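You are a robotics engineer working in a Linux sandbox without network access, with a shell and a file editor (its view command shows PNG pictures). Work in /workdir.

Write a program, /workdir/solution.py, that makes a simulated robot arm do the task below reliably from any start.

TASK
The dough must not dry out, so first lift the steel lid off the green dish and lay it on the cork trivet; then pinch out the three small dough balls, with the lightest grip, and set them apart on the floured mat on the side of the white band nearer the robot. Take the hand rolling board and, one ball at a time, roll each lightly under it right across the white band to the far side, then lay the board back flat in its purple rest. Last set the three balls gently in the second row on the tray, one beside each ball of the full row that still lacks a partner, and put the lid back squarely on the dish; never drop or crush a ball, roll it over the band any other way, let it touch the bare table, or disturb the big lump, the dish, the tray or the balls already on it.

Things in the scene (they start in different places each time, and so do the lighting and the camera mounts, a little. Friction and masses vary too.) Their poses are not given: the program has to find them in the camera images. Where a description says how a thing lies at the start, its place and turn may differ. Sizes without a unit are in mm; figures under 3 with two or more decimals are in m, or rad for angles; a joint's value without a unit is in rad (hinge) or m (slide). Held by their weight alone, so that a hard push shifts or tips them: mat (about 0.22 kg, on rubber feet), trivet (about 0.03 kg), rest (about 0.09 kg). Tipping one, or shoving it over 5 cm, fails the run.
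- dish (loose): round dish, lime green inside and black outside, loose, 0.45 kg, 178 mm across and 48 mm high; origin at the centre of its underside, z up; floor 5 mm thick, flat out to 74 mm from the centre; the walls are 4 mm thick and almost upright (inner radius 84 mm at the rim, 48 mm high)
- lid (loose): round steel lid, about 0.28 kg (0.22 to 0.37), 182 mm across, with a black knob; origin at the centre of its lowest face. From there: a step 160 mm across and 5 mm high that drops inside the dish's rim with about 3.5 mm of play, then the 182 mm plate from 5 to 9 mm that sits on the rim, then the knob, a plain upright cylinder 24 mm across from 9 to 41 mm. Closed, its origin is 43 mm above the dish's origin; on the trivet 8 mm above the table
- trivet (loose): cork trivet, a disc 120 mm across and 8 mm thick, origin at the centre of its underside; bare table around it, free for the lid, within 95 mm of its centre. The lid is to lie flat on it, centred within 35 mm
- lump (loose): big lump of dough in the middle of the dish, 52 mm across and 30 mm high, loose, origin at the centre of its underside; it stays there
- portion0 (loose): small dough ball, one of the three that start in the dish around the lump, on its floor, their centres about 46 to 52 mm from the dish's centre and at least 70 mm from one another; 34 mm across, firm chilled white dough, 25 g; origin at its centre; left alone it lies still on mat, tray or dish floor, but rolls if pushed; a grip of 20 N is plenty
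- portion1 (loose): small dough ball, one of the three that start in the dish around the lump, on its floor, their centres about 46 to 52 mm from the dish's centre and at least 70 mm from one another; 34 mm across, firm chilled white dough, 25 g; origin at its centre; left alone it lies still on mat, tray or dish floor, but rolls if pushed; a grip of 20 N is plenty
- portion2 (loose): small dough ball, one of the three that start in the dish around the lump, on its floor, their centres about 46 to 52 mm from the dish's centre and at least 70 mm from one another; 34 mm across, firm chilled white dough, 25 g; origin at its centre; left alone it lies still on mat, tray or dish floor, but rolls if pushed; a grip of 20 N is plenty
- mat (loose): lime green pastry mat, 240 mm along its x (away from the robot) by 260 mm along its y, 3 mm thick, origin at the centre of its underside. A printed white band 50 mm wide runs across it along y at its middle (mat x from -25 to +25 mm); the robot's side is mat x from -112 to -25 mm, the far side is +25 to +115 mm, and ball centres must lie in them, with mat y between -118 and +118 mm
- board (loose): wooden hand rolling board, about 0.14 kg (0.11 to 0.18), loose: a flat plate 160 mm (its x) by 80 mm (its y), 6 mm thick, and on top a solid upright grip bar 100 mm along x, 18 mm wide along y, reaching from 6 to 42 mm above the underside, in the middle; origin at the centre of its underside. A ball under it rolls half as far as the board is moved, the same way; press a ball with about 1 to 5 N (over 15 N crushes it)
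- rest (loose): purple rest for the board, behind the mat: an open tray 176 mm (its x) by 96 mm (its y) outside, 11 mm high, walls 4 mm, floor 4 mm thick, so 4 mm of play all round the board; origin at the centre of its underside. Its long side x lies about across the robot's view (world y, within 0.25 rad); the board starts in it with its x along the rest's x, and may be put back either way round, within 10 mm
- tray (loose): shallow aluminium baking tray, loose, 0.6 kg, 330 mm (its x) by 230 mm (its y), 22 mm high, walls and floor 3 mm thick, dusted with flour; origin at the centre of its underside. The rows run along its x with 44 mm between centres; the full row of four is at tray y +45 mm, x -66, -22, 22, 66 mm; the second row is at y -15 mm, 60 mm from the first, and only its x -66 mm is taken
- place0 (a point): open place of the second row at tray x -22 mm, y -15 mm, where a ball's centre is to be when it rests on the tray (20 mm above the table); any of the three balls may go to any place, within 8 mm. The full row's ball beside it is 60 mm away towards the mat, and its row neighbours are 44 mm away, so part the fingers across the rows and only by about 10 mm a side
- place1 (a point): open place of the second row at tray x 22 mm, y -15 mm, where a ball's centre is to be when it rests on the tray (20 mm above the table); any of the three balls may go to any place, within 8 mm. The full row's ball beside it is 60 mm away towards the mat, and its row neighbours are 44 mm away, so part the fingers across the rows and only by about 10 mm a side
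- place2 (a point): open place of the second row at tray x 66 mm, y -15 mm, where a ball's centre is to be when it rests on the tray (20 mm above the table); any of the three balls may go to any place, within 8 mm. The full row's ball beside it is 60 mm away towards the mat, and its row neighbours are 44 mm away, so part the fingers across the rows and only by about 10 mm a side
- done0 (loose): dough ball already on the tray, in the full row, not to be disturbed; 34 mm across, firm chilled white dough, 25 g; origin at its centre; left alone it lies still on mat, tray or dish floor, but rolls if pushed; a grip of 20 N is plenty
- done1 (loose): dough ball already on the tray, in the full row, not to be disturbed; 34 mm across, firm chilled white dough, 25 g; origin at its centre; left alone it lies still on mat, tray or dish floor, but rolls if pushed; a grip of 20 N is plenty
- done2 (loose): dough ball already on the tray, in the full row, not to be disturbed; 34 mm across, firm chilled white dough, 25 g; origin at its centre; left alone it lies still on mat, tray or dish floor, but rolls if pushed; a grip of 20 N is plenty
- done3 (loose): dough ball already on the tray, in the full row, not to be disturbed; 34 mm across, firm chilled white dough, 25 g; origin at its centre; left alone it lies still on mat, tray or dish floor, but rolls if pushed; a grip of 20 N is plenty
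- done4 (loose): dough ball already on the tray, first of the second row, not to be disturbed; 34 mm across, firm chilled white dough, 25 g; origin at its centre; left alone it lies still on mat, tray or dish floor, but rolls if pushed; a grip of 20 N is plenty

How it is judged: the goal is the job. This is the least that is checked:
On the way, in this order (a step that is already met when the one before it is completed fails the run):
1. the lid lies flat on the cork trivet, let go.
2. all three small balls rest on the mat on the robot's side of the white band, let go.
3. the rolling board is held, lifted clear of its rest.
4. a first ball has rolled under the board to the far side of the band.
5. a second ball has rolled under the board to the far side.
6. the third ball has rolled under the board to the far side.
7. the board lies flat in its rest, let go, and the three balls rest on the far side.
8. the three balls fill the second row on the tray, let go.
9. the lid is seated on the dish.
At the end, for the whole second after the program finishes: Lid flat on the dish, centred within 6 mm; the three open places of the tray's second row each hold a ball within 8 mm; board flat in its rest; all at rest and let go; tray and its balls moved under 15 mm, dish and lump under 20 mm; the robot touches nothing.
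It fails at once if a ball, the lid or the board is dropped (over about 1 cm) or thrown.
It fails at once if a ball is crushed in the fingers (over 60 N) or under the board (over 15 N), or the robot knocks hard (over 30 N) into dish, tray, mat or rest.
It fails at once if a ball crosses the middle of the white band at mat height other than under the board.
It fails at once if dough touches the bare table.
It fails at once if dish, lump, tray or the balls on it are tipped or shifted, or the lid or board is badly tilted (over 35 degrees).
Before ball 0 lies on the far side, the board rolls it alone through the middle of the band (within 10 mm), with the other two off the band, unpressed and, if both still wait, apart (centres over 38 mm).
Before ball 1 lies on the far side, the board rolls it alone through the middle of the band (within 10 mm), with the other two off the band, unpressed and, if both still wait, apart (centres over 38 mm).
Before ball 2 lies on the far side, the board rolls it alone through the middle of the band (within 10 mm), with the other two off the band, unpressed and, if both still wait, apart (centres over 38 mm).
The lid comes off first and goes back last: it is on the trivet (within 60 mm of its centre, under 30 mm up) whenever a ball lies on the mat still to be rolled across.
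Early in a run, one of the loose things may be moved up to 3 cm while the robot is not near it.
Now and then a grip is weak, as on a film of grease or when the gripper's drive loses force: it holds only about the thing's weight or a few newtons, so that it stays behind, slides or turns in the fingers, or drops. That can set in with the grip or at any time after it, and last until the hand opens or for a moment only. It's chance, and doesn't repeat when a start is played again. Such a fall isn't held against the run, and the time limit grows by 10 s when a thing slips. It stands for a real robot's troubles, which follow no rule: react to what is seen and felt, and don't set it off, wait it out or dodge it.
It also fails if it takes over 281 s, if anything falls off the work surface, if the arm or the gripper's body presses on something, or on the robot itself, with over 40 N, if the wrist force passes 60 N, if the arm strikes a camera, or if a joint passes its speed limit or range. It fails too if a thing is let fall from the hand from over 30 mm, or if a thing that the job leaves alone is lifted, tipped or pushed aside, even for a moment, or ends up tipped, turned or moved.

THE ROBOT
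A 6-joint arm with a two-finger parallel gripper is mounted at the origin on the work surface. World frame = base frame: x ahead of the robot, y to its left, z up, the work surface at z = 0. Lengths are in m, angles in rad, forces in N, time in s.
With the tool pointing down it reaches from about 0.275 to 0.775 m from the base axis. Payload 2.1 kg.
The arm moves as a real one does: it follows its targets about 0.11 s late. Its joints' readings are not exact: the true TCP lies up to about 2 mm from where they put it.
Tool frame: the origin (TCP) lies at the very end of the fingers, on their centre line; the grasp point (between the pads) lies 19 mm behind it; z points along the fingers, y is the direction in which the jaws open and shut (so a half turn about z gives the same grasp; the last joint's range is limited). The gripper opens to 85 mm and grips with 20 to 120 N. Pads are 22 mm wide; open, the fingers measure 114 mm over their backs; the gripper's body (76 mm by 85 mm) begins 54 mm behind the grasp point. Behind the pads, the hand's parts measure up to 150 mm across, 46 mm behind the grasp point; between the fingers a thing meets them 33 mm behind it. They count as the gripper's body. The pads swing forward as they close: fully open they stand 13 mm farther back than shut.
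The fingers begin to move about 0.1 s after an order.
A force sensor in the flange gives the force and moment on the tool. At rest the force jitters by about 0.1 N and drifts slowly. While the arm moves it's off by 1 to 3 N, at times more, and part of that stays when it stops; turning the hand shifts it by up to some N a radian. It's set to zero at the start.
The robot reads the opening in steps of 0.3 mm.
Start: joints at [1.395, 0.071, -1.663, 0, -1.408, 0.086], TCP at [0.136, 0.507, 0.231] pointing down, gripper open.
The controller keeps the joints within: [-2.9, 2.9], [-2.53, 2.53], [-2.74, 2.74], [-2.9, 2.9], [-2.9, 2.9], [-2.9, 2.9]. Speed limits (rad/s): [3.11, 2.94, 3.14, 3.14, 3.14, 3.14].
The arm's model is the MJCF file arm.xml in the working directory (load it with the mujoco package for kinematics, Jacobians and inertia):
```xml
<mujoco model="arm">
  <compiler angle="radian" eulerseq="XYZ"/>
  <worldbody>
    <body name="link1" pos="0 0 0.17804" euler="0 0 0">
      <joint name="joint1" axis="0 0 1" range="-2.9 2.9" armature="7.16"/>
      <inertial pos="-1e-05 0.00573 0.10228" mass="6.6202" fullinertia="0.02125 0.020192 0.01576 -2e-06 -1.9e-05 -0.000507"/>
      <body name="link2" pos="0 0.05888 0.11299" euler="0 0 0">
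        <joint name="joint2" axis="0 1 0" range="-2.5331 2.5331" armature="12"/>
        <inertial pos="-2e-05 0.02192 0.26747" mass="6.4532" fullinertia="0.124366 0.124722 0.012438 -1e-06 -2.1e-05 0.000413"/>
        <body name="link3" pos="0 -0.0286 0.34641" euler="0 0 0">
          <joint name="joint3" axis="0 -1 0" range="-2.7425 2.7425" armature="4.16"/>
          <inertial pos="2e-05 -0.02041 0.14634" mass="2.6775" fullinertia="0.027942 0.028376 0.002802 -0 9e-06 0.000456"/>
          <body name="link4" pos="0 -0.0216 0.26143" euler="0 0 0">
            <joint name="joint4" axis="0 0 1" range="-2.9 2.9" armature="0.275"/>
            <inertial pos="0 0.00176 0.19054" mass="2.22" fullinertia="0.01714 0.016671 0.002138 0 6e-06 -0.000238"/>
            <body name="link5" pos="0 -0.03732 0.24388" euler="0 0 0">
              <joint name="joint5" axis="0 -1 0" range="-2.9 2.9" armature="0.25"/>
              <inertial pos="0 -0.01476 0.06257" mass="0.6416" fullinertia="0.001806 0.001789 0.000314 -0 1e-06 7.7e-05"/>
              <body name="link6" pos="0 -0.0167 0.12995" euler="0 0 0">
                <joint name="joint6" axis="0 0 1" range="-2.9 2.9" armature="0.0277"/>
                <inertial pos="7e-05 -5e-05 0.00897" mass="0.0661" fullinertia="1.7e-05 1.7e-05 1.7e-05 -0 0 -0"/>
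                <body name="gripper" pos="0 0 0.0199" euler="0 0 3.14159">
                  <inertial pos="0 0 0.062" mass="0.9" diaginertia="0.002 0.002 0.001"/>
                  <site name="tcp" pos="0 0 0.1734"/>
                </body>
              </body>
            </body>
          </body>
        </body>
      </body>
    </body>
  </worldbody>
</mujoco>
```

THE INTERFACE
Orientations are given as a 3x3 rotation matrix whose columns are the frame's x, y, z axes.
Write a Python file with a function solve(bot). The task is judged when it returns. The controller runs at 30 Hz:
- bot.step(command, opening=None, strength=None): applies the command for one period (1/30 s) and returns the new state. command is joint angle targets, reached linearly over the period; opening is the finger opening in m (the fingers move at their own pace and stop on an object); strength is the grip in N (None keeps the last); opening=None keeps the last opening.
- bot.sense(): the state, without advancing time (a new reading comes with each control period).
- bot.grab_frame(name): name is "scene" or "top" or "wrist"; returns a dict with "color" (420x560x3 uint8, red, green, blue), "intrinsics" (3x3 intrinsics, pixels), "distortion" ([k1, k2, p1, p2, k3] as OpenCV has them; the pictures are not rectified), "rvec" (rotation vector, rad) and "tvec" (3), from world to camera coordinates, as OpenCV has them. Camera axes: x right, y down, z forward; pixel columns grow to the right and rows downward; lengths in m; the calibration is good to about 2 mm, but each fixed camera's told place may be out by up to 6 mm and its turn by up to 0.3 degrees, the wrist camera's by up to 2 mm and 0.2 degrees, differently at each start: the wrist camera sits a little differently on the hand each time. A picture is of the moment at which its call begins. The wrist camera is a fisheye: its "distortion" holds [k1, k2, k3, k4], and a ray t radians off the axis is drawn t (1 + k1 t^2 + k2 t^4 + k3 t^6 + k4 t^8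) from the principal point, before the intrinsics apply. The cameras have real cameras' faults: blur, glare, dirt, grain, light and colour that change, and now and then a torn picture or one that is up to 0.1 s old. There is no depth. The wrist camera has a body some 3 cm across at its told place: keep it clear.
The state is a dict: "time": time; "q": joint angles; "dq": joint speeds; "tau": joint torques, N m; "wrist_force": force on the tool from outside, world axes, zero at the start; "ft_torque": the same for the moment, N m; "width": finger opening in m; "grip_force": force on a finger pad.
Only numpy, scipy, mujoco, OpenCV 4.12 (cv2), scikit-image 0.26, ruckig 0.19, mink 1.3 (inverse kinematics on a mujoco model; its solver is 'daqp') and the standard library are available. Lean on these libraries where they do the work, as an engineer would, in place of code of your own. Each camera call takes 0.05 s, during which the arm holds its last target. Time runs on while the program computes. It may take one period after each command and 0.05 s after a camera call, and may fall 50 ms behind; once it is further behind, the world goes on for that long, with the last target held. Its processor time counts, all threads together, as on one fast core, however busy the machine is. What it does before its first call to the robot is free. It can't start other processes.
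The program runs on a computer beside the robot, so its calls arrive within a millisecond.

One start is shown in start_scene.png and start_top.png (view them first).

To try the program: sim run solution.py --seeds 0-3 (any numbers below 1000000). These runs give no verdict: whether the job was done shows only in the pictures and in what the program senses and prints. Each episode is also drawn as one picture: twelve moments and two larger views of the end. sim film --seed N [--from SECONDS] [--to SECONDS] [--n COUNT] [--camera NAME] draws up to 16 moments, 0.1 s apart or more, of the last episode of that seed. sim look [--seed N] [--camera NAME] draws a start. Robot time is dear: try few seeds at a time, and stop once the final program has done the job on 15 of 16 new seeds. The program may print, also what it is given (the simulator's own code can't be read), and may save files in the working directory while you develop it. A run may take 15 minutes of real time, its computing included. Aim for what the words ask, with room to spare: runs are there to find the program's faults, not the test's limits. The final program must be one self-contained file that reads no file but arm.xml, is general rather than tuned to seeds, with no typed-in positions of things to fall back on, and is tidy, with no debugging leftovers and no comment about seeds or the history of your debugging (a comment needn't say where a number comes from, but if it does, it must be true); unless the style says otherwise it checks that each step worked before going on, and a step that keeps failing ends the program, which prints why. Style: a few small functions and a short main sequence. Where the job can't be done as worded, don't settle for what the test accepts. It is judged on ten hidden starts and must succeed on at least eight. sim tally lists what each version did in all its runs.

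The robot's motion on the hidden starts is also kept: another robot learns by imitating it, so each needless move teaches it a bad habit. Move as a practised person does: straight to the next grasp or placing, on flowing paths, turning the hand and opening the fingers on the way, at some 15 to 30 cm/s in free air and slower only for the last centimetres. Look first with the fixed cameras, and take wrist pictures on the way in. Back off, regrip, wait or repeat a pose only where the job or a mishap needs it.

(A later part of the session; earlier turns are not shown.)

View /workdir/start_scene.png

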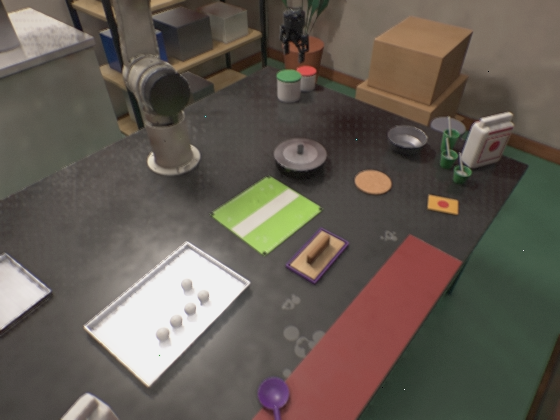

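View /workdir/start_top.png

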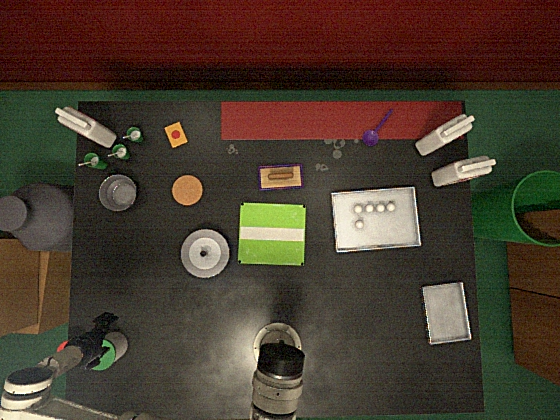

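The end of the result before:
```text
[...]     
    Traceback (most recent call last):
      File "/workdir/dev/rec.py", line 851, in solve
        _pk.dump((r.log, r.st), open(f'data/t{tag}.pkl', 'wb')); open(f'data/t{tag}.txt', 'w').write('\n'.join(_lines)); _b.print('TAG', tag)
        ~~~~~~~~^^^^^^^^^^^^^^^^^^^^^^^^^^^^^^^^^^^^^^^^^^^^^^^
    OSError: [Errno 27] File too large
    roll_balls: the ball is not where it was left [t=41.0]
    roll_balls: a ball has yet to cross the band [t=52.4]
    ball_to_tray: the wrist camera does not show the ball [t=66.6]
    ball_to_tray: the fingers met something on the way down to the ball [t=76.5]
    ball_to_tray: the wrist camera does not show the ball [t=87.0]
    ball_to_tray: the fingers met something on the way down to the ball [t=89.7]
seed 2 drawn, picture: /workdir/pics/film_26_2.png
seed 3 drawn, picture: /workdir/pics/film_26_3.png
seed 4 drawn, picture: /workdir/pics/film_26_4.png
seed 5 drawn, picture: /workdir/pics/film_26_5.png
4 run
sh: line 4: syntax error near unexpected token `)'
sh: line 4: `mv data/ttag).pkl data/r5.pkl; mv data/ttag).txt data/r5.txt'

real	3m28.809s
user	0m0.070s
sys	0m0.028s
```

View /workdir/pics/film_26_5.png

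```bash
cd /workdir; ls -la data | tail -8; wc -l solution.py; sim film --seed 5 --from 25 --to 53 --n 16 --camera wrist; awk '$1>24 && $1<48' data/r4.txt; python dev/plot.py 4 23-45
```

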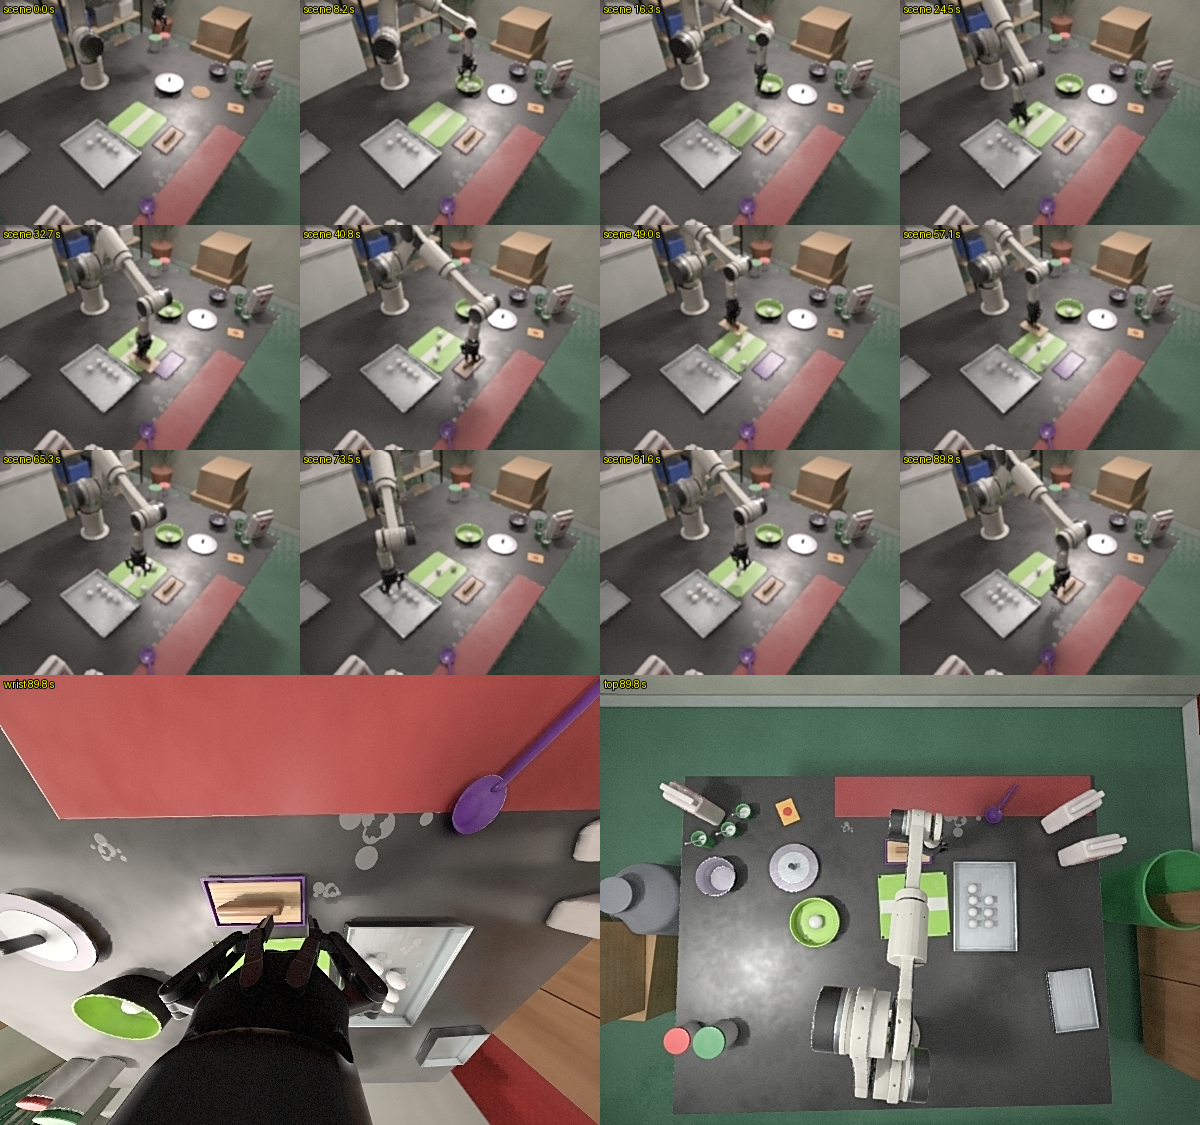

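```text
-rw-r--r-- 1 agent agent  3531946 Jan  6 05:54 s3.pkl
-rw-r--r-- 1 agent agent  3531946 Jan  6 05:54 s4.pkl
-rw-r--r-- 1 agent agent  3531946 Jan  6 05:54 s5.pkl
-rw-r--r-- 1 agent agent  3531946 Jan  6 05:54 s6.pkl
-rw-r--r-- 1 agent agent  3531946 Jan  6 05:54 s7.pkl
-rw-r--r-- 1 agent agent  3531946 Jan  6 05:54 s8.pkl
-rw-r--r-- 1 agent agent  3531946 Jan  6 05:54 s9.pkl
-rw-r--r-- 1 agent agent 67108864 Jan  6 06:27 t82199.pkl
829 solution.py
picture: /workdir/pics/part_0_5.png
   24.30 spot rest    685.8  -37.1 yaw  1.779 off  2.1 dz  -0.0 q 0.96 d 0.11 hyaw -0.99  
   24.30 spot board   686.1  -36.9 yaw  1.780 off  1.8 dz  -0.0 q 0.96 d 0.11 hyaw -0.99  
   25.55 GRASP board w 17.7 yaw -1.36
   25.58 spot rest    685.4  -36.7 yaw  1.779 off  0.6 dz  -0.0 q 1.00 d 0.08 hyaw -1.36  
   26.63 spot board   544.6    1.8 yaw  2.353 off  1.5 dz  -4.6 q 0.83 d 0.08 hyaw -0.79 free 
   26.63 spot board   544.7    0.5 yaw  2.357 off  1.1 dz  -0.0 q 0.78 d 0.08 hyaw -0.79  
   27.02 spot board   440.5   30.6 yaw  2.770 off  2.0 dz  -5.7 q 0.91 d 0.08 hyaw -0.37 free 
   27.02 spot board   455.9   24.0 yaw  2.772 off 15.1 dz  -0.0 q 0.54 d 0.07 hyaw -0.37  
   28.03 TOUCH board gap 1.1 offset 14.6-0.6j -11.0
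   31.70 spot board   522.5   36.0 yaw  3.113 off 16.0 dz   1.0 q 0.94 d 0.08 hyaw -0.03 free 
   31.70 spot board   522.3   36.1 yaw  3.114 off 16.2 dz   0.0 q 0.95 d 0.08 hyaw -0.03  
   31.70 spot ball    484.9   76.1 yaw -0.000 off 44.6 dz   0.0 q 0.38 d 0.13 hyaw -0.03  NONE
   32.12 spot board   423.1   -0.9 yaw  3.108 off  1.1 dz  -6.0 q 0.87 d 0.08 hyaw -0.03 free 
   32.12 spot board   424.0   -1.2 yaw  3.093 off  1.5 dz  -0.0 q 0.74 d 0.08 hyaw -0.03  
   32.12 spot ball    517.5   44.4 yaw -0.000 off  1.7 dz  -0.0 q 0.76 d 0.06 hyaw -0.03  
   33.00 TOUCH board gap 1.1 offset -1.0-0.3j -11.0
   36.70 spot board   536.6  -39.3 yaw  3.135 off  2.8 dz  11.9 q 0.66 d 0.08 hyaw -0.01 free 
   36.70 spot ball    524.6   -3.8 yaw -0.000 off 28.0 dz  -0.0 q 0.35 d 0.11 hyaw -0.01  NONE
   37.08 spot board   437.6  -75.9 yaw  3.108 off  2.6 dz -17.5 q 0.81 d 0.08 hyaw -0.03 free 
   37.08 spot ball    514.8  -30.9 yaw -0.000 off  1.0 dz  -0.0 q 0.66 d 0.06 hyaw -0.03  
   38.10 spot board   496.0  -79.3 yaw  2.583 off  8.5 dz  -0.4 q 0.60 d 0.08 hyaw -0.56 free 
   38.52 spot board   603.1  -47.4 yaw  2.113 off  7.9 dz   1.4 q 0.92 d 0.08 hyaw -1.03 free 
   40.90 TOUCH board gap -4.1 offset -1.2-0.3j -15.5
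   41.10 spot rest    685.5  -36.7 yaw  1.778 off  0.1 dz  -0.0 q 1.00 d 0.08 hyaw -1.37  
   41.10 spot board   685.2  -37.5 yaw  1.778 off  0.8 dz  -0.0 q 1.00 d 0.08 hyaw -1.37  
   41.10 CONFIRM board 0.8
   41.55 spot rest    685.5  -36.5 yaw  1.779 off  0.2 dz  -0.0 q 0.97 d 0.08 hyaw -1.37  
   41.55 spot board   685.2  -37.2 yaw  1.778 off  0.3 dz  -0.0 q 0.91 d 0.08 hyaw -1.37  
   41.77 spot rest    685.6  -36.2 yaw  1.778 off  0.3 dz  -0.0 q 0.92 d 0.08 hyaw -1.36  
   41.77 spot board   685.3  -37.0 yaw  1.777 off  0.2 dz  -0.0 q 1.00 d 0.08 hyaw -1.36  
   42.92 GRASP board w 17.7 yaw -1.36
   42.95 spot rest    685.4  -36.7 yaw  1.780 off  0.6 dz  -0.0 q 1.00 d 0.08 hyaw -1.36  
   43.97 spot board   551.4  -62.2 yaw  2.324 off  0.5 dz  -3.4 q 0.82 d 0.08 hyaw -0.82 free 
   43.97 spot board   551.3  -63.1 yaw  2.327 off  1.0 dz  -0.0 q 0.77 d 0.08 hyaw -0.82  
   44.38 spot board   435.9  -82.9 yaw  2.791 off  1.9 dz  -5.4 q 0.87 d 0.08 hyaw -0.35 free 
   44.38 spot board   445.1  -87.0 yaw  2.793 off  8.6 dz  -0.0 q 0.50 d 0.07 hyaw -0.35  
   45.40 TOUCH board gap 0.7 offset 8.7-0.6j -11.0
```

View /workdir/pics/part_0_5.png

```bash
cd /workdir; python dev/showt.py 4 25.58,26.63,27.02,31.70,32.12,36.70,37.08,38.10,44.38; grep -n "^def \|^class " solution.py | head -70; sed -n 1,30p solution.py
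```

View /workdir/m.png

View /workdir/p.png

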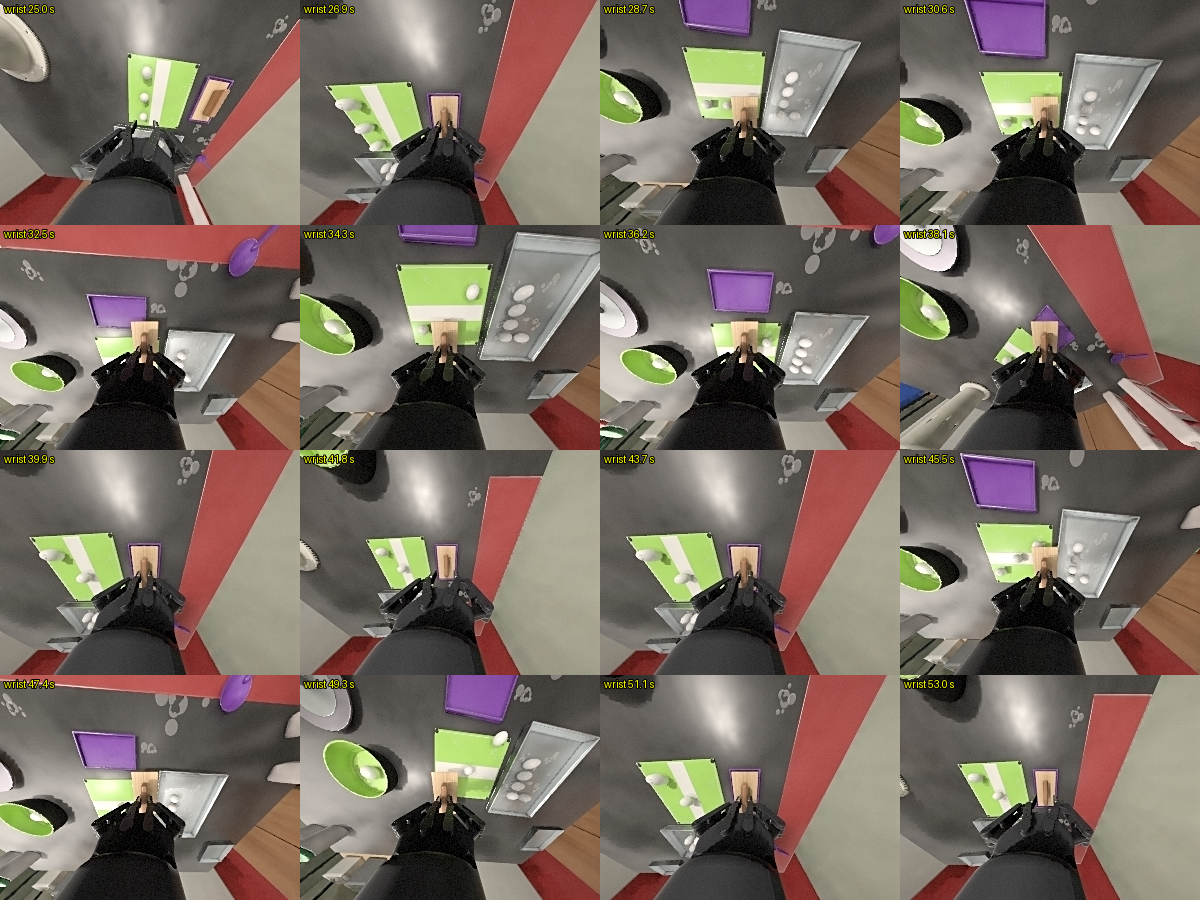

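```text
39:class Mishap(Exception):
47:def turn(angle):
51:def within(frame, xy):
55:def seen_from(frame, xy):
59:def inside(xy, half_length, half_width):
63:def yaw_range(*places):
69:def nearest_yaw(yaw, near, *places):
84:def ring(radius, z, tint, signed=True, count=64):
89:def sphere(centre, z, tint, signed=True):
93:def box(length, width, z, tint, flanks=True):
100:def is_round(shape):
118:class View:
171:def two_channels(field):
175:def match(shape, view, guess, reach, yaws, cell):
197:def edge_offsets(view, edge, pose, span):
219:def refine(shape, view, pose, span, free_z=False):
234:def search(shape, views, guess, reach, swing, cell, levels=(0.0,), allowed=None):
250:class Thing:
298:class Table:
388:def world_to_camera(frame):
392:def flat_pose(matrix):
396:class Stroke:
420:class Arm:
504:def approach(arm, aim, hover, watch, subject):
520:def grasp(arm, thing, aim, hover, also=()):
548:def check_hold(arm, view):
560:def carry(arm, aim, hover, subject=None, also=()):
576:def touch_down(arm, z, firm, haste=4.5):
594:def seat(arm, aim, z, rim):
615:def release(arm, z, clear, top):
627:def confirm(arm, view, thing):
636:def require(condition, otherwise):
641:def pinch(arm, table, ball, yaw):
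667:def lift_lid(arm, table, also):
676:def uncover(arm, table):
697:def ball_to_mat(arm, table, ball, lane):
711:def roll(arm, table, ball):
736:def roll_balls(arm, table):
767:def ball_to_tray(arm, table, ball, place):
781:def cover(arm, table):
793:def attempt(step, arm, table, *args):
813:def solve(bot):
"""Uncover the dough, roll three balls across the mat's band, row them on the tray, cover the dough.

Things are found by their known outlines: roughly with the fixed cameras, then closely with the
wrist camera on the way in. Units are m, rad, N and s; a place on the table is the complex x + iy.
"""
from collections import deque, namedtuple

import cv2
import mink
import mujoco
import numpy as np
import ruckig

cv2.setNumThreads(1)

Pose = namedtuple("Pose", "xy yaw z")
# width: of the part gripped; height: of the fingertips over the thing's origin when gripping it.
Grip = namedtuple("Grip", "width opening strength height")

PERIOD, SHUTTER, LAG = 1 / 30, 0.05, 0.11
FLANGE = 0.173  # from the fingertips to the force sensor
TRIES = 4
FAINT, CLEAR = 0.45, 0.7  # shares of an outline that count as a doubtful and as a sure sighting

BALL_R, LUMP_R, DISH_R, LID_R = 0.017, 0.026, 0.089, 0.091
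LID_ON_DISH, LID_ON_TRIVET, BOARD_IN_REST = 0.043, 0.008, 0.004
BALL_IN_DISH, BALL_ON_MAT, BALL_ON_TRAY = 0.022, 0.020, 0.020
PLACES = np.array([-0.022, 0.022, 0.066]) - 0.015j
ROWED = np.r_[np.array([-0.066, -0.022, 0.022, 0.066]) + 0.045j, -0.066 - 0.015j]
LANES = (0.075, 0.0, -0.075)  # mat y of the three balls
```

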